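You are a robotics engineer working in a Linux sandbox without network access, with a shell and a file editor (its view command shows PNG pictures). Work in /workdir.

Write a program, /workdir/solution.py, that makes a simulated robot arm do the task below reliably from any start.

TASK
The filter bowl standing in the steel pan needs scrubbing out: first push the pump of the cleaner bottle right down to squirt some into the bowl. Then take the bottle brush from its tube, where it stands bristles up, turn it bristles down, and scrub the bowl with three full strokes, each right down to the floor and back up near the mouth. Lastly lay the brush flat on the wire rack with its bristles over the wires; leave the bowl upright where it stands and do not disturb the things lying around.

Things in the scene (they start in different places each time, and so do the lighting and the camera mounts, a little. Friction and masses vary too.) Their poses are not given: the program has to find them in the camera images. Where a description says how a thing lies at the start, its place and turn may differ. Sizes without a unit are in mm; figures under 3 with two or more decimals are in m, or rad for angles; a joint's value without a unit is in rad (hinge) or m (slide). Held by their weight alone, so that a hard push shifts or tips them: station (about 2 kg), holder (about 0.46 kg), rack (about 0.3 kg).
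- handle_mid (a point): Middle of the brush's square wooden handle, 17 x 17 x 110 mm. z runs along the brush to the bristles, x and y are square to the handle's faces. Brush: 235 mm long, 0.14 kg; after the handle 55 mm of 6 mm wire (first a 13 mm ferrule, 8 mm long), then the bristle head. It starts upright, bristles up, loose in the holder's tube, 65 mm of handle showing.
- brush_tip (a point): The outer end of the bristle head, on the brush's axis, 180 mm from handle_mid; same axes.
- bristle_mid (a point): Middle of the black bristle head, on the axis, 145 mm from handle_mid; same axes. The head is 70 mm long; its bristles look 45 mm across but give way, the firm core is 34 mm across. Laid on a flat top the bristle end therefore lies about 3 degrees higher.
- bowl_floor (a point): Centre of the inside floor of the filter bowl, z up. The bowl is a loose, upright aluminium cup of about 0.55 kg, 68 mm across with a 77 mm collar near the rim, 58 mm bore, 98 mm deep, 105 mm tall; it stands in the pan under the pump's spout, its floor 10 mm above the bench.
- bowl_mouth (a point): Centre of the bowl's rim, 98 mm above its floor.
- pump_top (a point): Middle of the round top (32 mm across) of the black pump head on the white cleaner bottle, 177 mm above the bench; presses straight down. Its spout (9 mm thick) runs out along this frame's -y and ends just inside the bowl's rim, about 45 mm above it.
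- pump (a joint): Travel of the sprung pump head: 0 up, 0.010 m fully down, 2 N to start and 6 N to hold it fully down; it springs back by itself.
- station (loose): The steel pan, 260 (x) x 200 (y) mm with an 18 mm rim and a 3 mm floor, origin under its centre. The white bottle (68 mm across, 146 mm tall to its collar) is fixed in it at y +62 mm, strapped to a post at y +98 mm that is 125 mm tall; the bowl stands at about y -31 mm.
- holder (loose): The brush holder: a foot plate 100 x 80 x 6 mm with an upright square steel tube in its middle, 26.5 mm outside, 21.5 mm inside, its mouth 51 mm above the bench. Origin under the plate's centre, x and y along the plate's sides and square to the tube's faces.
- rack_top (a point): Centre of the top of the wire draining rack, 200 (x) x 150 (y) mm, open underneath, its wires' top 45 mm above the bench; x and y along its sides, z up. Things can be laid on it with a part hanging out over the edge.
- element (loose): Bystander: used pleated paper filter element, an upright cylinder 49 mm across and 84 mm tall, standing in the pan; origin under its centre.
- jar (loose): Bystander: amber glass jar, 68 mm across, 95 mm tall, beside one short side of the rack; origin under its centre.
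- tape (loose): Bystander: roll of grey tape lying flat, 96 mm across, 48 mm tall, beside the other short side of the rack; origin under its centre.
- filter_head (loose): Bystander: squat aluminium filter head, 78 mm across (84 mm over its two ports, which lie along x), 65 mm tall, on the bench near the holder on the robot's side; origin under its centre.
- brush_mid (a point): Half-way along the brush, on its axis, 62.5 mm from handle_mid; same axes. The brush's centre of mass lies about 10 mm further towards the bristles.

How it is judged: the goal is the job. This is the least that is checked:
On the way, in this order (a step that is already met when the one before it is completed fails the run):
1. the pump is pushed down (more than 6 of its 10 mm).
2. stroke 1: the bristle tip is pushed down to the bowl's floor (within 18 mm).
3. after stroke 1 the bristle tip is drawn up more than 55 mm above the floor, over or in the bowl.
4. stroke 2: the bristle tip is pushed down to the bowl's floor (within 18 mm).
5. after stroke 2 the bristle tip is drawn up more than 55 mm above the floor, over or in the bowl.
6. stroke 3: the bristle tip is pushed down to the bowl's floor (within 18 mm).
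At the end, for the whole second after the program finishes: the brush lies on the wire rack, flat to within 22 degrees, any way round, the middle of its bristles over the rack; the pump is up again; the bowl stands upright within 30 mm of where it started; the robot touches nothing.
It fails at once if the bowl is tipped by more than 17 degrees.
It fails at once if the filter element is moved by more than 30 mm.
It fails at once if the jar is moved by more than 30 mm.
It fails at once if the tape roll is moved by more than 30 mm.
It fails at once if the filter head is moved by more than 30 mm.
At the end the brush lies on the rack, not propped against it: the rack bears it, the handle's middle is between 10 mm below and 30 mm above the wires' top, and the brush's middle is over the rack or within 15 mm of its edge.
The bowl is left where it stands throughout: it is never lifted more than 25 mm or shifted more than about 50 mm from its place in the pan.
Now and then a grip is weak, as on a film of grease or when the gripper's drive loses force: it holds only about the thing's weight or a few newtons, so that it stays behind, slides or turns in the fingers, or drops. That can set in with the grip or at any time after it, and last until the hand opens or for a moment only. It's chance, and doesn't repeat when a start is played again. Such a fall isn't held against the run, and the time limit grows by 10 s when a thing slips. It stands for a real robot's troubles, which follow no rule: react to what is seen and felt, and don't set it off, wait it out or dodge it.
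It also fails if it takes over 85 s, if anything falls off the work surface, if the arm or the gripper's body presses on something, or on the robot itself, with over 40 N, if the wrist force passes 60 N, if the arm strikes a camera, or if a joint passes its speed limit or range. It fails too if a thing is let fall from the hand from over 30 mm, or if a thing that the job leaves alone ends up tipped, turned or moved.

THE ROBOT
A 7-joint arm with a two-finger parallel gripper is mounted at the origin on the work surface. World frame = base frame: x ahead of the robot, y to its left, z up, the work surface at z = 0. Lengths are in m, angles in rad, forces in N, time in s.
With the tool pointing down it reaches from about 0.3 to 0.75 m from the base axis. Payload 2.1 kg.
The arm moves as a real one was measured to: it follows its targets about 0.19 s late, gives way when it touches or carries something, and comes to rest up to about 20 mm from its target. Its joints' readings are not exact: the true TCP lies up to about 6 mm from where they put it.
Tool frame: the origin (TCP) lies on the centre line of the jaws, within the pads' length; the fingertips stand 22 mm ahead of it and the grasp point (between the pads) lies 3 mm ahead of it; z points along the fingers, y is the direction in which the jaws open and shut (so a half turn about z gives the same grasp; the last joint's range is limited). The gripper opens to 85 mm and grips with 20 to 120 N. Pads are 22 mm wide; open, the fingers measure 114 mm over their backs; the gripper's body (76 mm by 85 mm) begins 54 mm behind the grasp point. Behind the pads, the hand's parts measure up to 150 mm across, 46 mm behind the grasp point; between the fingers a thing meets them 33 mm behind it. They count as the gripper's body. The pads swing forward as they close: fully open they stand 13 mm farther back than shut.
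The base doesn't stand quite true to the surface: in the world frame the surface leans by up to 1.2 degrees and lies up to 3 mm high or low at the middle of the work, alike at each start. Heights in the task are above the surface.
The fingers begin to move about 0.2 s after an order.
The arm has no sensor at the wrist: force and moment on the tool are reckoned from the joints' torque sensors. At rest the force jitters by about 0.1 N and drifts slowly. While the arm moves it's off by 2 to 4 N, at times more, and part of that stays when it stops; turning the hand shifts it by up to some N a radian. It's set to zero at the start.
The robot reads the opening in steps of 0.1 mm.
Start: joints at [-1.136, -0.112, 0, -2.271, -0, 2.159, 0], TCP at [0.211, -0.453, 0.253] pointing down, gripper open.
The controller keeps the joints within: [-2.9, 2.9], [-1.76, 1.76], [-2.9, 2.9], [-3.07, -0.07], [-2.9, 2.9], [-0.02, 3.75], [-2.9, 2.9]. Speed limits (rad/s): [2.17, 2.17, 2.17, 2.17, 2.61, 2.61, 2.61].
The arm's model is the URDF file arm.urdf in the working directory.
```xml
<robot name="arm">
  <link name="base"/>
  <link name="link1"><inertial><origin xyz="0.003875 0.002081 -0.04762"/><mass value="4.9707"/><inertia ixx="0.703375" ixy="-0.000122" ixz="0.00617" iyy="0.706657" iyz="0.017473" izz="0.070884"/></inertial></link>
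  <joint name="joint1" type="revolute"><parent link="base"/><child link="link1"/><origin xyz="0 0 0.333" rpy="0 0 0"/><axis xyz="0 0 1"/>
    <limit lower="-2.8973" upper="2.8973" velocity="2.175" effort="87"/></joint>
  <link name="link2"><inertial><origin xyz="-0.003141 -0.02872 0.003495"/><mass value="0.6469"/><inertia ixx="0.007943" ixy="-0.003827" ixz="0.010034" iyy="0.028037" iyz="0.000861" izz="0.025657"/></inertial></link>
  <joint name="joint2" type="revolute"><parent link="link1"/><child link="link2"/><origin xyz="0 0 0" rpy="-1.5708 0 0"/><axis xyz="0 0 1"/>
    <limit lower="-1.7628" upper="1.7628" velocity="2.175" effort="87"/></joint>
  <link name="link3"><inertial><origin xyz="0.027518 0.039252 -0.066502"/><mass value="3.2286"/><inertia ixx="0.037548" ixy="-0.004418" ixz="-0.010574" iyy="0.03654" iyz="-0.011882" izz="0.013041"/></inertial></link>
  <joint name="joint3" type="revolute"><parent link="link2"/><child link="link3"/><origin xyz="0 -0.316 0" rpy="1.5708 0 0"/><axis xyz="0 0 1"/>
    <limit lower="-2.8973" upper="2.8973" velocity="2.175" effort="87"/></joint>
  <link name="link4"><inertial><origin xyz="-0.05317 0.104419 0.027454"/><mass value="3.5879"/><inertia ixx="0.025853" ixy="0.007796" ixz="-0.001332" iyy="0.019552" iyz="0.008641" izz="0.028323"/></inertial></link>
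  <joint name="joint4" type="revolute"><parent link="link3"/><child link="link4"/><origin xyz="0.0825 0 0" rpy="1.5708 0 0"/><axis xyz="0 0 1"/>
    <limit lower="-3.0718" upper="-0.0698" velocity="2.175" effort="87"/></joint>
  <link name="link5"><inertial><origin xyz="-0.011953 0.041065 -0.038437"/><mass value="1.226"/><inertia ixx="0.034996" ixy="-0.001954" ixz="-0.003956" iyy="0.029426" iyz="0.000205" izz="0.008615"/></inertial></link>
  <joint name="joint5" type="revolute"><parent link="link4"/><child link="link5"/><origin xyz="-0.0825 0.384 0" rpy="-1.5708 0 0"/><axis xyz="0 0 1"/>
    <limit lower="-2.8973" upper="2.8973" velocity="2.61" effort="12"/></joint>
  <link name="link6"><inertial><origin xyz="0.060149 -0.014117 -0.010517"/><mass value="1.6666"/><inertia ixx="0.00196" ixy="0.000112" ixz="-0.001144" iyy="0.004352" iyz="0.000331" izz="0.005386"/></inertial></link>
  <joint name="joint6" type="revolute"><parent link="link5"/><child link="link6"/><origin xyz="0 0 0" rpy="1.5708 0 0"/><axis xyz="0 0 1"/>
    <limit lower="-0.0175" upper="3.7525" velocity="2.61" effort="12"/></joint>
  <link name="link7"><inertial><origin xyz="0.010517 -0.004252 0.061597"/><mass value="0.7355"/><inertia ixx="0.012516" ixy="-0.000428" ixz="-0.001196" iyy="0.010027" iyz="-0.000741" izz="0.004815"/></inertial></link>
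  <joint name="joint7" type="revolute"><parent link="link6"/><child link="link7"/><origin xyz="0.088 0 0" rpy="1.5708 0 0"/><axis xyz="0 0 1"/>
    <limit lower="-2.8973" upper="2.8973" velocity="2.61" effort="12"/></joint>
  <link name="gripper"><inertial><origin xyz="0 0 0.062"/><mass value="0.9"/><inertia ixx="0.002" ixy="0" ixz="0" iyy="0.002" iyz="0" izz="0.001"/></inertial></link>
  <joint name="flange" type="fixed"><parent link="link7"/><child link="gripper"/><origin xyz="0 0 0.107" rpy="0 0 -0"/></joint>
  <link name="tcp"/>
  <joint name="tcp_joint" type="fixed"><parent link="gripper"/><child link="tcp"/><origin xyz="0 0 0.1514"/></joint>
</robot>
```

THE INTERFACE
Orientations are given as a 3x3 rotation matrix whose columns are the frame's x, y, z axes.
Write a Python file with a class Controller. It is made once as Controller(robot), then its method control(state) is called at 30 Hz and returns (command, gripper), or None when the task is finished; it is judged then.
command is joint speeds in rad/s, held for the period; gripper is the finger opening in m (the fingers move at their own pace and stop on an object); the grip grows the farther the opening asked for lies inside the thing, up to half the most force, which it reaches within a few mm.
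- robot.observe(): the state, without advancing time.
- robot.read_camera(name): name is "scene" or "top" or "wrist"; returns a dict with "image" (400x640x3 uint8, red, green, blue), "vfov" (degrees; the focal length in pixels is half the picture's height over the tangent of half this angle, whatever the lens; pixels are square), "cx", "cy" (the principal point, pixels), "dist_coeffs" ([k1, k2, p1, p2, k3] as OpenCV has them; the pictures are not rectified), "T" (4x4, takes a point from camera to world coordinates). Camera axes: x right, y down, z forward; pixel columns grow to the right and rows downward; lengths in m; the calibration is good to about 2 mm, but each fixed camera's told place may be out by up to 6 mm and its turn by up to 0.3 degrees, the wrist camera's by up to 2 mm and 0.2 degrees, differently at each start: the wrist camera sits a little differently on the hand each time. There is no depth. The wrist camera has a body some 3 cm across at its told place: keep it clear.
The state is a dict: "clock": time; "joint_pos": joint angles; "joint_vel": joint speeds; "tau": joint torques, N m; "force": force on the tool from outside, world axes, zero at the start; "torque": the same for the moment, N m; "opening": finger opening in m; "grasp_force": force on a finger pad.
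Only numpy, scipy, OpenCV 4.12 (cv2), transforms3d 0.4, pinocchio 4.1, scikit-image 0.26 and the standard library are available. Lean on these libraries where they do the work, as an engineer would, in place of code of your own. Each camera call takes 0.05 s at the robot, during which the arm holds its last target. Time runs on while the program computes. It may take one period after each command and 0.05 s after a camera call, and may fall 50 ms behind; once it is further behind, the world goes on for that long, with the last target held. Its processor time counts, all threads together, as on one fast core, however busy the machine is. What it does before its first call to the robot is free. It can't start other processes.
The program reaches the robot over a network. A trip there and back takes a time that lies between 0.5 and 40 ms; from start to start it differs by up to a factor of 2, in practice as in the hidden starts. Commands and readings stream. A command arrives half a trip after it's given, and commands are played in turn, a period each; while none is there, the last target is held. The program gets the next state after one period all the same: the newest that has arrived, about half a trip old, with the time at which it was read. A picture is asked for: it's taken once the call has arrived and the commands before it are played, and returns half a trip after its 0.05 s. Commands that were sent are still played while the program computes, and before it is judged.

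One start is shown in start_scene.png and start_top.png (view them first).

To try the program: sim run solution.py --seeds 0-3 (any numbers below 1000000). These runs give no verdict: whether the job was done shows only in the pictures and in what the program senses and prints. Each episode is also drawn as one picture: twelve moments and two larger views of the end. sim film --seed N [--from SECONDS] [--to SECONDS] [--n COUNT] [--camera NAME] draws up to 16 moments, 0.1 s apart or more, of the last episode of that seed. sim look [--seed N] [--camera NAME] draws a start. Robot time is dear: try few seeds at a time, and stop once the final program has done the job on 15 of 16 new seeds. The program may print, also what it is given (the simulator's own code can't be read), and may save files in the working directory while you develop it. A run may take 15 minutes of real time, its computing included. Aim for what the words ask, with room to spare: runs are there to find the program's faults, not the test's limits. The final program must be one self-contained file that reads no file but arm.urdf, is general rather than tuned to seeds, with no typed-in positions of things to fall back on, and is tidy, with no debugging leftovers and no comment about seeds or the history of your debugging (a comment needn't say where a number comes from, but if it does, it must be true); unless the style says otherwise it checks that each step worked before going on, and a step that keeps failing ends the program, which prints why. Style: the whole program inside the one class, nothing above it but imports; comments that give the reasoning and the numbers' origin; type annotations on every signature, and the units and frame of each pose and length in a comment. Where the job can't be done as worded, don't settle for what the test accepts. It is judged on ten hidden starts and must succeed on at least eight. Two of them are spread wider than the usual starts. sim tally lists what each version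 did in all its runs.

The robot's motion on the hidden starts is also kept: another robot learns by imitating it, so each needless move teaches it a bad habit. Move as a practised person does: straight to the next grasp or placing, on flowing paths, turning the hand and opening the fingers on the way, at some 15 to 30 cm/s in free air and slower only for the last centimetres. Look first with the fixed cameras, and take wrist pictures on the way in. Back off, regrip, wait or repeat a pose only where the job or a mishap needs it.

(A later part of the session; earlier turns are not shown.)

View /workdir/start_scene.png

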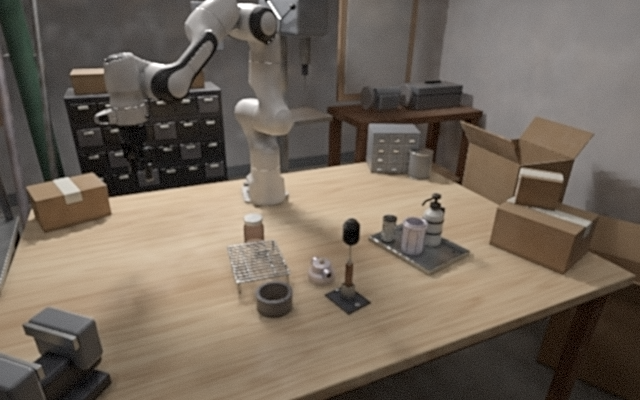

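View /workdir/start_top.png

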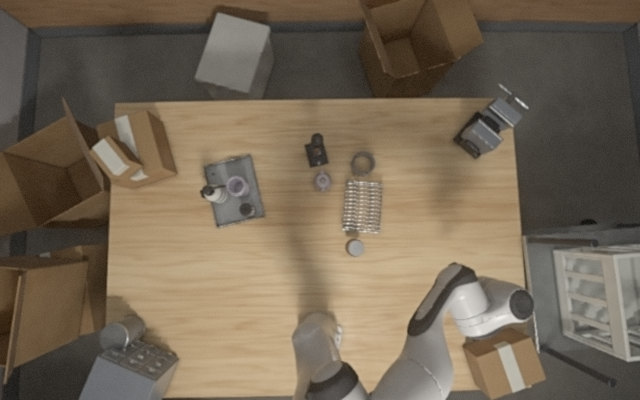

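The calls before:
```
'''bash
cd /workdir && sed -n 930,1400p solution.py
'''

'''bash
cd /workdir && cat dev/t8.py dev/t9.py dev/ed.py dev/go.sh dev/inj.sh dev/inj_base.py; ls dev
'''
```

```text
            inner = np.clip(0.5 - outside / step, 0, 1)
            outer = np.clip(0.5 - (outside - band) / step, 0, 1) - inner
            inner *= np.where(outside > -band, 1, 0.3)
            kernel = (inner / inner.sum() - outer / outer.sum()).astype(np.float32)
            score = np.where(allowed, cv2.matchTemplate(plan, kernel, cv2.TM_CCORR), -1)
            if score.max() > best:
                best, pose = score.max(), self._pose(area.reshape(-1, 3)[score.argmax()], yaw)
        return best, pose

    def _survey(self) -> None:
        """Find everything in the top picture, each thing where the others leave room."""
        self.first_views = [self._picture("top"), self._picture("scene")]
        self.mount = np.linalg.inv(self._tcp()) @ self._picture("wrist")["T"]
        view = self.first_views[0]
        dark, grey, _ = self._against_wood(view)
        dark = np.clip(dark, 0, 0.9)

        def offset(name: str, grid: np.ndarray) -> np.ndarray:
            """Unsigned x and y (m) of grid points in a thing's frame."""
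            return np.abs((grid - self.things[name][:3, 3]) @ self.things[name][:3, :2])

        def apart(name: str, grid: np.ndarray) -> np.ndarray:
            """Distance (m) of grid points from a thing's centre."""
            return np.linalg.norm(offset(name, grid), axis=-1)

        def off_pan(grid: np.ndarray) -> np.ndarray:
            """Distance (m) of grid points outside the pan's edge."""
            return (offset("station", grid) - (0.13, 0.1)).max(-1)

        def find_box(name: str, feature: np.ndarray, height: float, half: ArrayLike,
                     allowed: ArrayLike) -> None:
            """Search all the bench within reach coarsely, then finely round the best."""
            _, pose = self._match(view, feature, height, half, bench, in_reach & allowed,
                                  np.radians(np.arange(-90, 90, 10)))
            near = self._grid(pose[:2, 3], (0.01, 0.01), 0.0025, 0.0)
            score, self.things[name] = self._match(view, feature, height, half, near, True,
                                                   self._yaw(pose) + np.radians(range(-8, 9)))
            if score < 0.06:  # half of what the faintest thing, the rack, usually scores
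                raise self.GiveUp(f"the top camera does not show the {name}")

        def find_disc(name: str, feature: np.ndarray, height: float, radius: float,
                      allowed: np.ndarray, bore: float = -1.0) -> None:
            """Search `area` for a round bystander; it is only needed to keep clear of it."""
            _, self.things[name] = self._match(view, feature, height, radius, area, allowed,
                                               bore=bore)

        bench = self._grid((0.5, 0), (0.33, 0.6), 0.007, 0.0)
        in_reach = np.abs(np.linalg.norm(bench, axis=-1) - 0.57) < 0.29
        find_box("station", grey, 0.014, (0.13, 0.1), True)
        find_box("holder", dark, 0.006, (0.05, 0.04), off_pan(bench) > 0.03)
        # The wires cover only about a third of the rack's top.
        find_box("rack", np.minimum(grey, 0.35), self.RACK_Z, (0.1, 0.075),
                 (off_pan(bench) > 0.07) & (apart("holder", bench) > 0.11))

        area = self._grid(self.things["rack"][:2, 3], (0.22, 0.22), 0.003, 0.0)
        ends = ((offset("rack", area)[..., 0] > 0.125) & (offset("rack", area)[..., 1] < 0.08)
                & (apart("holder", area) > 0.07))
        find_disc("tape", grey, 0.046, 0.048, ends, bore=0.034)
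        find_disc("jar", grey, 0.095, 0.03, ends & (apart("tape", area) > 0.2))
        area = self._grid(self.things["holder"][:2, 3], (0.2, 0.2), 0.003, 0.0)
        free = np.minimum.reduce([apart(name, area) for name in ("holder", "jar", "tape")]) > 0.07
        free &= (off_pan(area) > 0.03) & (area[..., 0] < self.things["holder"][0, 3])
        find_disc("filter_head", grey, 0.045, 0.034, free)
        area = self._grid(self.things["station"][:2, 3], (0.15, 0.15), 0.003, 0.0)
        free = (off_pan(area) < -0.02) & (offset("station", area)[..., 0] > 0.055)
        find_disc("element", dark, 0.087, 0.024, free)

        # The pan's outline looks the same after half a turn; the black pump tells which.
        both = self.things["station"] @ self._pose((0, 0, 0), np.array([0, np.pi]))
        top = self._grid((0, self.PUMP_Y), (0.008, 0.008), 0.004, self.PUMP_Z).reshape(-1, 3)
        blackness = self._sample(dark, self._project(view, self._apply(both, top))).mean(1)
        self.things["station"] = both[blackness.argmax()]
        self.things["bowl"] = self.things["station"] @ self._pose((0, self.BOWL_Y, 0))
        # The bristles overlap the plate and skew its match, so both are fitted together.
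        self.things["holder"], _ = self._fit(view, "holder", self.things["holder"],
                                             (0.003, 0.003, 0, 0, 0, 0.1), 2)
        self.brush = self.things["holder"] @ self._pose(self.STANDING_Z * self.UP)

    def _build_shapes(self) -> None:
        """Convex parts whose outlines are fitted: corners (m, own frame) and inside look."""
        def box(x: float, y: float, low: float, high: float) -> np.ndarray:
            """Corners from half sizes and heights in mm."""
            return np.array(list(itertools.product((-x, x), (-y, y), (low, high)))) / 1000

        def lathe(*rings: tuple[float, float]) -> np.ndarray:
            """Points of a round part from (radius, height) pairs in mm."""
            angles = np.linspace(0, 2 * np.pi, 32, endpoint=False)
            return np.array([(r * np.cos(a), r * np.sin(a), z)
                             for r, z in rings for a in angles]) / 1000

        # Read off wrist pictures: the bristles stand in 13 thin rings, 5 mm apart, on a
        # core with rounded ends. From afar they merge into a barrel.
        core = lathe((10.8, 111), (17, 120), (17, 170), (15, 176), (11, 180))
        rings = [lathe((r, z), (r - 5, z - 1.4), (r - 5, z + 1.4)) for r, z in
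                 zip((16.6, 20.6, *[22.7] * 9, 20.6, 16.6), np.linspace(116, 175.3, 13))]
        barrel = lathe((10, 110), (21, 122), (21, 168), (10, 180)) + self.STANDING_Z * self.UP
        front = [(part, self.DARK) for part in (core, *rings)]
        front += [(lathe((6.2, 53), (6.2, 60.5)), self.SHINY),
                  (lathe((2.8, 60.5), (2.8, 111)), self.SHINY)]
        pump = lathe((16, 170), (16, 176)) + (0, self.PUMP_Y, 0)
        self.shapes = {
            "station": [(box(130, 100, 0, 18), self.GREY), (pump, self.DARK)],
            "bowl": [(lathe((29, 108)), self.SHINY), (lathe((38.5, 102)), self.SHINY)],
            "holder": [(box(50, 40, 0, 6), self.DARK), (barrel, self.DARK)],
            "brush": [(box(8.2, 8.2, -55, 53), self.RED), *front],
            "brush in tube": [(box(8.2, 8.2, -10, 53), self.RED), *front],
        }

    def _outline(self, view: dict, shape: str,
                 pose: np.ndarray) -> tuple[np.ndarray, np.ndarray, np.ndarray]:
        """Visible outline, every 2 pixels: points (m, own frame), outward normals, looks."""
        parts = []
        filled = np.zeros(view["image"].shape[:2], np.uint8)
        for corners, look in self.shapes[shape]:
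            pixels = self._project(view, self._apply(pose, corners)).astype(np.float32)
            ring = cv2.convexHull(pixels, returnPoints=False).ravel()
            ring = np.append(ring, ring[0])
            cv2.fillConvexPoly(filled, (16 * pixels[ring]).astype(np.int32), 255, shift=4)
            sides = np.diff(pixels[ring], axis=0)
            lengths = np.hypot(*sides.T) + 1e-6
            place = np.interp(np.arange(0.5, lengths.sum() - 0.1, 2),
                              np.append(0, np.cumsum(lengths)), np.arange(len(ring)))
            side, share = place.astype(int), place[:, None] % 1
            points = corners[ring[side]] * (1 - share) + corners[ring[side + 1]] * share
            normals = sides[side, ::-1] * (1, -1) / lengths[side, None]
            parts.append(np.hstack([points, normals, np.broadcast_to(look, points.shape)]))
        table = np.concatenate(parts)
        points = self._apply(pose, table[:, :3])
        keep = self._visible(view, points)
        if shape == "brush":  # the bowl hides what is in it
            keep &= ((np.linalg.norm(points[:, :2] - self.things["bowl"][:2, 3], axis=1) > 0.035)
                     | (points[:, 2] > self.RIM_Z))
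        if shape not in ("station", "bowl"):  # the others show only their silhouette
            beyond = self._project(view, points) + 1.5 * table[:, 3:5]
            keep &= self._sample(filled, beyond[None])[0] < 128
        return table[keep, :3], table[keep, 3:5], table[keep, 5:]

    def _contrast(self, view: dict, pixels: np.ndarray, across: np.ndarray,
                  looks: np.ndarray) -> np.ndarray:
        """Strength, 0 to 1, of the expected step from inside to outside at outline pixels."""
        change = (self._sample(view["channels"], pixels - across)
                  - self._sample(view["channels"], pixels + across))
        step = np.where(looks.any(1), np.maximum(np.einsum("ijk,jk->ij", change, looks), 0),
                        np.hypot(change[..., 0], 2 * change[..., 1]))
        return step / (step + 0.3)

    def _best_guess(self, view: dict, shape: str, guesses: np.ndarray, slack: float) -> np.ndarray:
        """The pose whose outline best meets edges within `slack` pixels; the first leads."""
        points, normals, looks = self._outline(view, shape, guesses[0])
        if len(points) < 20:
            return guesses[0]
        some = slice(None, None, 1 + len(points) // 140)
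        pixels = self._project(view, self._apply(guesses, points[some]))
        score = self._contrast(view, pixels, slack * normals[some], looks[some])
        return guesses[score.mean(1).argmax()]

    def _fit(self, view: dict, shape: str, pose: np.ndarray, spread: ArrayLike,
             reach: float) -> tuple[np.ndarray, np.ndarray]:
        """Pull an outline on to the edges within `reach` pixels (robust Gauss-Newton).

        `spread` is how far the pose may be out along and about its own axes (m, rad).
        Returns the pose and, for each visible outline point, whether it lies on an edge.
        """
        nudges = np.array([pin.exp6(0.01 * row).homogeneous for row in np.diag(spread)])
        total = np.zeros(6)
        for turn, span in enumerate(np.maximum(reach * np.array([1, 1, 0.7, 0.5, 0, 0]), 2.5)):
            if turn % 3 == 0:
                points, normals, looks = self._outline(view, shape, pose)
            if len(points) < 20:
                return pose, np.zeros(20, bool)
            pixels = self._project(view, self._apply(pose, points))
            moved = self._project(view, self._apply(pose @ nudges, points))
            slopes = 100 * ((moved - pixels) * normals).sum(-1)
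            offsets = np.linspace(-span, span, 21)
            strength = self._contrast(view, pixels + offsets[:, None, None] * normals,
                                      0.8 * normals, looks)
            gaps, strength = offsets[strength.argmax(0)], strength.max(0)
            step = np.zeros(6)
            for _ in range(3):
                weights = 0.5 * strength ** 2 / (1 + (3 * (gaps - step @ slopes) / span) ** 2)
                step = np.linalg.solve(slopes * weights @ slopes.T + np.eye(6),
                                       slopes * weights @ gaps - total)
            total += step
            pose = pose @ pin.exp6(step * spread).homogeneous
        return pose, (np.abs(gaps) < 1.6) & (strength > 0.25)

    def _around(self, pose: np.ndarray, half: float, step: float) -> np.ndarray:
        """A pose, followed by copies of it shifted up to `half` (m) in x and y."""
        shifts = self._grid((0, 0), (half, half), step, 0.0).reshape(-1, 3)
        return np.r_[pose[None], self._pose(shifts) @ pose]

    def _measure_station(self) -> bool:
        """Refine pan and bowl in a wrist picture; say whether both were made out."""
        view = self._picture("wrist")
        rough = self.things["station"]
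        guess = self._best_guess(view, "station", self._around(rough, 0.02, 0.004), 4)
        station, pan_seen = self._fit(view, "station", guess, (0.005, 0.005, 0.003, 0, 0, 0.03), 6)
        guesses = self._around(station @ self._pose((0, self.BOWL_Y, 0)), 0.012, 0.0012)
        bowl, bowl_seen = self._fit(view, "bowl", self._best_guess(view, "bowl", guesses, 1.5),
                                    (0.002, 0.002, 0, 0, 0, 0), 2)
        if min(pan_seen.mean(), bowl_seen.mean()) < 0.35:
            return False
        # The top camera's error is nearly the same for everything it saw.
        error = self._pose((station - rough)[:3, 3] * (1, 1, 0))
        self.things = {name: error @ pose for name, pose in self.things.items()}
        self.things.update(station=station, bowl=bowl)
        self.brush = error @ self.brush
        return True

    def _measure_brush(self) -> bool:
        """Refine the loose brush's pose in a wrist picture; say whether it was made out."""
        view = self._picture("wrist")
        if self.in_tube:
            shape, spread = "brush in tube", (0.005, 0.005, 0.003, 0.01, 0.01, 0.05)
        else:
            shape, spread = "brush", (0.008, 0.005, 0.005, 0.05, 0.05, 0.05)
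        guess = self._best_guess(view, shape, self._around(self.brush, 0.018, 0.003), 5)
        pose, seen = self._fit_brush(view, shape, guess, spread)
        if seen.mean() < 0.58:
            return False
        self.brush = pose
        return True

    def _fit_brush(self, view: dict, shape: str, pose: np.ndarray, spread: ArrayLike,
                   tries: int = 3) -> tuple[np.ndarray, np.ndarray]:
        """Like _fit, after a scattered search: a fit alone can lock on one ring too far."""
        seen = np.zeros(1, bool)
        for _ in range(tries):
            guess = pose
            for scale, slack in ((1.0, 3.0), (0.5, 1.5)):
                draws = np.r_[np.zeros((1, 6)), scale * self.rng.normal(size=(300, 6)) * spread]
                guesses = guess @ self._pose(draws[:, :3], draws[:, 5], draws[:, 4], draws[:, 3])
                guess = self._best_guess(view, shape, guesses, slack)
            fitted, on_edge = self._fit(view, shape, guess, spread, 4)
            if on_edge.mean() > seen.mean():
                pose, seen = fitted, on_edge
            if seen.mean() > 0.75:
                break
        return pose, seen

    def _sits_still(self) -> bool:
        """Whether the held brush's tip is within 10 mm of where it was; if so, refine it."""
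        view = self._picture("wrist")
        tool = view["T"] @ np.linalg.inv(self.mount)
        pose, seen = self._fit_brush(view, "brush", tool @ self.held, self.PLAY_IN_HAND)
        if seen.mean() < 0.55:
            return not self.in_view  # news only if it could be made out before
        held = np.linalg.inv(tool) @ pose
        if np.linalg.norm((held - self.held) @ (0, 0, self.TIP, 1)) > 0.010:
            return False
        self.held, self.in_view = held, True
        return True

    def _find_in_hand(self) -> None:
        """After a slip, try all the ways in which the brush can sit between the pads."""
        self._check_hold()
        view = self._picture("wrist")
        tool = view["T"] @ np.linalg.inv(self.mount)
        along, lean = np.meshgrid(np.arange(-0.06, 0.1, 0.003), np.radians(range(-54, 66, 3)))
        # The outline changes with the pose, so the range is searched in patches.
        fits = [self._fit_brush(view, "brush", tool @ self.held, self.PLAY_IN_HAND)]
        for rows in np.array_split(tool @ self._hold(along[..., None], lean), 4):
            for patch in np.array_split(rows, 5, axis=1):
                middle = patch[len(patch) // 2, patch.shape[1] // 2]
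                guesses = np.r_[middle[None], patch.reshape(-1, 4, 4)]
                guess = self._best_guess(view, "brush", guesses, 5)
                fits.append(self._fit_brush(view, "brush", guess, self.PLAY_IN_HAND, tries=1))
        # Summing favours the pose that explains the longest outline.
        pose, _ = max(fits, key=lambda fit: (fit[1] - 0.5).sum())
        pose, seen = self._fit_brush(view, "brush", pose, self.PLAY_IN_HAND)
        self.in_view, self.has_slipped = seen.mean() > 0.55, True
        if self.in_view:
            self.held = np.linalg.inv(tool) @ pose
        print("The brush has slipped in the fingers.")

    def _brush_cues(self, view: dict, first: dict) -> tuple[np.ndarray, np.ndarray]:
        """Maps, 0 to 1, of what has turned black (head) or red (handle) since `first`."""
        dark, _, red = self._against_wood(view)
        old = cv2.merge(self._against_wood(first))
        stood = self._apply(self.things["holder"], np.outer((0.08, 0.23), self.UP))
        cv2.polylines(old, [self._project(first, stood).astype(np.int32)], False, 0, 18)
        cues = np.clip(cv2.merge([np.minimum(dark - 0.3, dark - old[..., 0]) / 0.5,
                                  np.minimum(red, red - old[..., 2]) / 0.12]), 0, 1)
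        return (cv2.GaussianBlur(cues[..., 0], (0, 0), 2.5),
                cv2.GaussianBlur(cues[..., 1], (0, 0), 1.2))

    def _relief(self, grid: np.ndarray) -> np.ndarray:
        """Height (m) of the bench and the things standing on it at each grid point."""
        solids = self._obstacles(("brush",))
        solids = solids[solids[:, 6] <= 0]
        covered = self._beside(solids, grid) <= 0
        return (covered * solids[:, 7, None, None]).max(0)

    def _find_brush(self) -> Optional[np.ndarray]:
        """Rough pose of the loose brush from both fixed cameras; None if it does not show."""
        views = [self._picture("top"), self._picture("scene")]
        black, red = zip(*map(self._brush_cues, views, self.first_views))
        bench = self._grid((0.5, 0), (0.4, 0.7), 0.005, 0.0)
        relief = self._relief(bench)

        def evidence(maps: Sequence[np.ndarray], points: np.ndarray) -> np.ndarray:
            """A cue at points; the scene camera often has glare, so it counts less."""
            return sum(weight * self._sample(cue, self._project(view, points))
                       for weight, cue, view in zip((0.65, 0.35), maps, views))

        heads = np.concatenate([bench + z * self.UP for z in np.arange(0.017, 0.14, 0.012)])
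        heads = heads.reshape(-1, 3)[np.argsort(-evidence(black, heads), axis=None)[:360:6]]
        bowl = self.things["bowl"][:3, 3] + (self.FLOOR_Z + self.TIP - self.HEAD) * self.UP
        tube = self.things["holder"] @ self._pose(self.STANDING_Z * self.UP)
        if evidence(black, self._apply(tube, [[self.HEAD * self.UP]])).item() > 0.8:
            return tube
        heading, slant = np.radians(np.mgrid[0:360:4, 31:180:4]).reshape(2, -1)
        turns = self._pose((0, 0, 0), heading, slant) @ self._pose(-self.HEAD * self.UP)
        # Five marks on the handle, one on the wire, two on the head: z and radius in mm.
        along, radius = np.array([(-50, -25, 0, 25, 50, 90, 125, 165),
                                  (8.5, 8.5, 8.5, 8.5, 8.5, 3, 17, 17)]) / 1000
        marks = self._apply(turns, np.outer(along, self.UP))
        best, found = 0.38, None
        for head in (bowl, *heads):
            points = head + marks
            score = evidence(red, points[:, :5]).mean(1)
            if head is bowl:  # only the handle shows, leaning on the rim
                score *= slant > np.radians(155)
            else:
                # At rest, it touches something on either side of its balance point.
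                cells = (points - bench[0, 0])[..., 1::-1] / 0.005
                gaps = points[..., 2] - radius - self._sample(relief, cells)
                unrest = gaps[:, :5].min(1) ** 2 + gaps[:, 5:].min(1) ** 2
                score = np.sqrt(score * evidence(black, points[:, 6:]).mean(1)
                                / (1 + unrest / 0.02 ** 2))
            if score.max() > best:
                best, found = score.max(), self._pose(head) @ turns[score.argmax()]
                if head is bowl:  # its faces still point the way they were put in
                    found = self._spun_like(found, self.in_bowl)
        return found

    # ------------------------------------------------------------------ kinematics

    @staticmethod
    def _pose(point: ArrayLike, yaw: ArrayLike = 0.0, pitch: ArrayLike = 0.0,
              roll: ArrayLike = 0.0) -> np.ndarray:
        """Poses from points (m) and turns about z, then the new y, then the new x."""
        angles = np.stack(np.broadcast_arrays(yaw, pitch, roll), -1)
        pose = np.zeros(np.broadcast_shapes(np.shape(point), angles.shape)[:-1] + (4, 4))
        turns = Rotation.from_euler("ZYX", angles.reshape(-1, 3)).as_matrix()
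        pose[..., :3, :3] = turns.reshape(angles.shape + (3,))
        pose[..., :3, 3] = point
        pose[..., 3, 3] = 1
        return pose

    @staticmethod
    def _apply(pose: np.ndarray, points: ArrayLike) -> np.ndarray:
        """Points given in a pose's frame, in its parent frame; many poses give a set each."""
        origin = pose[:3, 3] if pose.ndim == 2 else pose[:, None, :3, 3]
        return np.asarray(points) @ np.swapaxes(pose[..., :3, :3], -1, -2) + origin

    @staticmethod
    def _spun_like(pose: np.ndarray, model: np.ndarray) -> np.ndarray:
        """`pose`, turned about its own z axis to be as like `model` as it can."""
        tip_over = Rotation.align_vectors(pose[:3, 2], model[:3, 2])[0]
        spun = pose.copy()
        spun[:3, :3] = tip_over.as_matrix() @ model[:3, :3]
        return spun

    @staticmethod
    def _yaw(pose: np.ndarray) -> float:
        """Heading (rad) of a pose's x axis."""
        return float(np.arctan2(pose[1, 0], pose[0, 0]))

    def _frames(self, joints: np.ndarray) -> np.ndarray:
        """Poses of links 4, 5, 6 and the TCP for each posture, shape (N, 4, 4, 4)."""
        frames = np.empty((len(joints), 4, 4, 4))
        links = self.data.oMi
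        for row, posture in zip(frames, joints):
            pin.forwardKinematics(self.model, self.data, posture)
            row[0], row[1], row[2] = (links[i].homogeneous for i in (4, 5, 6))
            row[3] = pin.updateFramePlacement(self.model, self.data, self.tcp_id).homogeneous
        return frames

    def _tcp(self, joints: Optional[np.ndarray] = None) -> np.ndarray:
        """TCP pose for a posture, by default the measured one."""
        return self._frames((self.state["joint_pos"] if joints is None else joints)[None])[0, 3]

    def _tip(self) -> np.ndarray:
        """Where the held brush's tip is (m)."""
        return self._apply(self._tcp() @ self.held, self.TIP * self.UP)

    def _distances(self, path: np.ndarray) -> np.ndarray:
        """The TCP's way (m) from the start of a joint path to each of its points."""
        steps = np.diff(self._frames(path)[:, 3, :3, 3], axis=0)
        return np.r_[0, np.cumsum(np.linalg.norm(steps, axis=1))]

    def _solve(self, tools: np.ndarray, joints: np.ndarray,
               turn_weight: float = 1.0) -> tuple[np.ndarray, np.ndarray]:
        """Damped least-squares IK from nearby postures: joints, and which ones arrived."""
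        joints = np.array(joints)
        weight = np.repeat([1.0, turn_weight], 3)
        miss = np.full(len(joints), np.inf)
        for _ in range(9):
            active = np.flatnonzero(miss > 2e-4)
            if not len(active):
                break
            now, goal = joints[active], tools[active]
            jac, pose = np.empty((len(now), 6, 7)), np.empty((len(now), 4, 4))
            for i, posture in enumerate(now):
                jac[i] = pin.computeFrameJacobian(self.model, self.data, posture, self.tcp_id,
                                                  pin.LOCAL_WORLD_ALIGNED)
                pose[i] = pin.updateFramePlacement(self.model, self.data, self.tcp_id).homogeneous
            turn = Rotation.from_matrix(goal[:, :3, :3] @ pose[:, :3, :3].transpose(0, 2, 1))
            error = np.c_[(goal - pose)[:, :3, 3], turn.as_rotvec()] * weight
            jac *= weight[:, None]
            # A joint near the end of its range leaves the work to the others.
            freedom = np.clip(np.minimum(now - self.Q_MIN, self.Q_MAX - now) / 0.3, 0.02, 1)
            back = (jac * freedom[:, None]).transpose(0, 2, 1)
            step = back @ np.linalg.solve(jac @ back + 2e-4 * np.eye(6), error[..., None])
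            joints[active] = np.clip(now + np.clip(step[..., 0], -0.4, 0.4), self.Q_MIN, self.Q_MAX)
            miss[active] = np.abs(error).max(1)
        return joints, miss < 0.001

    def _reach(self, tool: np.ndarray, near: np.ndarray) -> np.ndarray:
        """Joints for one TCP pose, close to a given posture."""
        joints = self._solve(tool[None], near[None])[0][0]
        if np.linalg.norm((self._tcp(joints) - tool)[:3, 3]) > 0.01:
            raise self.GiveUp("a pose that the job needs is out of the arm's reach")
        return joints

    def _shift(self, joints: np.ndarray, shift: np.ndarray) -> np.ndarray:
        """Joints with the TCP moved by `shift` (m)."""
        return self._reach(self._pose(shift) @ self._tcp(joints), joints)

    def _describe(self, tools: np.ndarray) -> tuple[np.ndarray, np.ndarray, np.ndarray]:
        """What joints 1 and 7 leave unchanged of TCP poses, their bearings, their axes."""
        bearing = np.arctan2(tools[:, 1, 3], tools[:, 0, 3])
        local = self._pose((0, 0, 0), -bearing) @ tools
        # The hand is 0.25 m long, which makes directions comparable to places.
        return np.c_[local[:, (0, 2), 3], 0.25 * local[:, :3, 2]], bearing, local[:, :3, :3]

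    def _build_postures(self) -> None:
        """Tabulate random elbow-up postures as starting points for the IK."""
        joints = self.rng.uniform(np.r_[0, -0.6, -1.0, self.Q_MIN[3:6], 0],
                                  np.r_[0, 1.55, 1.0, self.Q_MAX[3:6], 0], (150000, 7))
        tools = self._frames(joints)[:, 3]
        useful = (tools[:, 2, 3] > 0) & (tools[:, 2, 3] < 0.35) & (tools[:, 2, 2] < 0.5)
        keys, bearing, axes = self._describe(tools[useful])
        self.postures = (cKDTree(keys), joints[useful], bearing, axes)

    def _similar_postures(self, tools: np.ndarray) -> tuple[np.ndarray, np.ndarray]:
        """Eight tabulated postures turned towards each TCP pose, and that pose's index."""
        tree, table, table_bearing, table_axes = self.postures
        keys, bearing, axes = self._describe(tools)
        near = tree.query(keys, 8)[1].ravel()
        index = np.repeat(np.arange(len(tools)), 8)
        joints = table[near]
        joints[:, 0] = bearing[index] - table_bearing[near]
        x_axis = np.einsum("nij,ni->nj", table_axes[near], axes[index, :, 0])
        joints[:, 6] = np.arctan2(x_axis[:, 1], x_axis[:, 0])
        return joints, index
```

```text
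from off import *
r=Fake(4);R=[];import copy
for s in range(500,660):
    r.d['top']['image']=cv2.imread(f'data/look/{s}.png')[...,::-1].copy();c=Off(r);m=c._match;sc=[]
    def f(*a,**k): o=m(*a,**k);sc.append(o[0]);return o
    c._match=f;c._survey();T=c.things;lo=lambda a,b:(np.linalg.inv(T[b])@T[a])[:2,3];p=lambda a:np.r_[T[a][:2,3],c._yaw(T[a])]
    R.append(np.r_[p('station'),p('holder'),p('rack'),lo('element','station'),lo('filter_head','holder'),abs(lo('jar','rack')),abs(lo('tape','rack')),np.array(sc)[[1,3,5,6,7,8,9]]])
R=np.array(R);np.set_printoptions(precision=3,linewidth=250);print(np.percentile(R,[0,2,50,98,100],axis=0));print(R.argmin(0)+500,R.argmax(0)+500)
from off import *
r=Fake(4);I=[]
for s in range(500,660):
    r.d['top']['image']=cv2.imread(f'data/look/{s}.png')[...,::-1].copy();c=Off(r);m=c._match;sc=[]
    def f(*a,**k): o=m(*a,**k);sc.append(o[0]);return o
    c._match=f;c._survey();T=c.things;lo=lambda a,b:(np.linalg.inv(T[b])@T[a])[:2,3]
    if abs(c._yaw(T['station']))>1 or abs(c._yaw(T['rack']))>.7 or min(sc[-4:])<.13 or sc[-3]<.4 or abs(lo('filter_head','holder')-(-.135,0)).max()>.03 or abs(lo('element','station')-(-.088,-.04)).max()>.03:
        im=cv2.resize(r.d['top']['image'],None,fx=2,fy=2);print(s,np.array(sc))
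        for (k,h,z),col in zip((('station',(.13,.1),.018),('holder',(.05,.04),.006),('rack',(.1,.075),.045),('tape',.048,.048),('jar',.034,.095),('filter_head',.039,.05),('element',.0245,.087)),[(255,0,0)]*3+[(0,0,255),(0,255,0),(255,255,0),(255,0,255)]):
            a=np.linspace(0,6.28,20);P=np.array([[1,1],[1,-1],[-1,-1],[-1,1]])*h if np.ndim(h) else h*np.c_[np.cos(a),np.sin(a)]
            cv2.polylines(im,[(c._project(c.first_views[0],c._apply(T[k],np.c_[P,np.full(len(P),z)]))*2+.5).round().astype('i4')],True,col)
        im=im[180:620,300:1000].copy();cv2.putText(im,str(s),(5,20),0,.7,(255,0,0),2);I.append(im)
if I: I+=[I[0]*0]*(-len(I)%3);cv2.imwrite('pics/o.png',np.vstack([np.hstack(I[i:i+3]) for i in range(0,len(I),3)])[...,::-1])
import re
P='/workdir/solution.py'
def rep(a,b):
    s=open(P).read();assert s.count(a)==1,(s.count(a),a);open(P,'w').write(s.replace(a,b))
def fn(name,new):
    s=open(P).read();m=re.search(r'(    @staticmethod\n)?    def %s\(.*?(?=\n    (def |@|# ---|[A-Z])|\Z)'%name,s,re.S);assert m,name
    open(P,'w').write(s[:m.start()]+(new.strip('\n')+'\n'+s[m.end():] if new else s[m.end()+1:]))
# usage: go.sh seeds verb [inject file]
cd /workdir; (cat solution.py; echo "VERB=${2:-0};CENTRE=${CENTRE:-0};DUMP=${DUMP:-0}"; cat ${3:-dev/noinj.py} dev/tail.py) > dev/run.py
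sim run dev/run.py --seeds $1 > /tmp/out.txt; cat /tmp/out.txt >> dev/history.txt
awk '/^seed [0-9]+:/{gsub(":","",$2);s=$2} /^ *ID /{print s,$2}' /tmp/out.txt | while read s h; do mv data/r_$h.pkl data/run$s.pkl; done
grep -v -E "printed:|^ *ID " /tmp/out.txt | sed 's/(forces smoothed.*limit)//'
cd /workdir; (echo "MODE='$1'"; cat dev/inj_base.py) > /tmp/inj.py; bash dev/go.sh $2 ${3:-0} /tmp/inj.py
def inject(s,o):
    t=s.state['clock'];g=o[1];d=s.__dict__
    if 't0' not in d and s.held is not None:
        z=s._tip()[2];ax=(s._tcp()@s.held)[2,2]
        if {'flipdrop':ax<0,'lift':True,'bowl':s.strokes==1 and z<.02,'bowlmoment':s.strokes==1 and z<.02,'bowldrop':s.strokes==3,'droop':s.strokes==3 and ax>-.6,'carrydrop':s.strokes==3 and ax>-.5,'slide':ax<-.5}[MODE]: s.t0=t;s.w=s.state['opening'];print(f'{t:.1f} INJECT',MODE)
    if 't0' in d and 'over' not in d:
        dt=t-s.t0
        if g>.02 or dt>{'flipdrop':.3,'carrydrop':.3,'lift':.36,'bowl':99,'bowlmoment':.75,'bowldrop':1.2,'droop':.2,'slide':.1}[MODE]: s.over=1
        else: g={'flipdrop':.03,'carrydrop':.04,'bowldrop':.02,'droop':.0172}.get(MODE,.0199)
    return o[0],g
cap.py
ed.py
ex.py
f.py
feas.py
go.sh
history.txt
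ident.py
ident2.py
ident3.py
inj.sh
inj_base.py
noinj.py
off.py
plan.py
plot.py
prof.py
run.py
show.py
sv.py
t1.py
t2.py
t3.py
t4.py
t5.py
t6.py
t7.py
t8.py
t9.py
tail.py
tri.py
```

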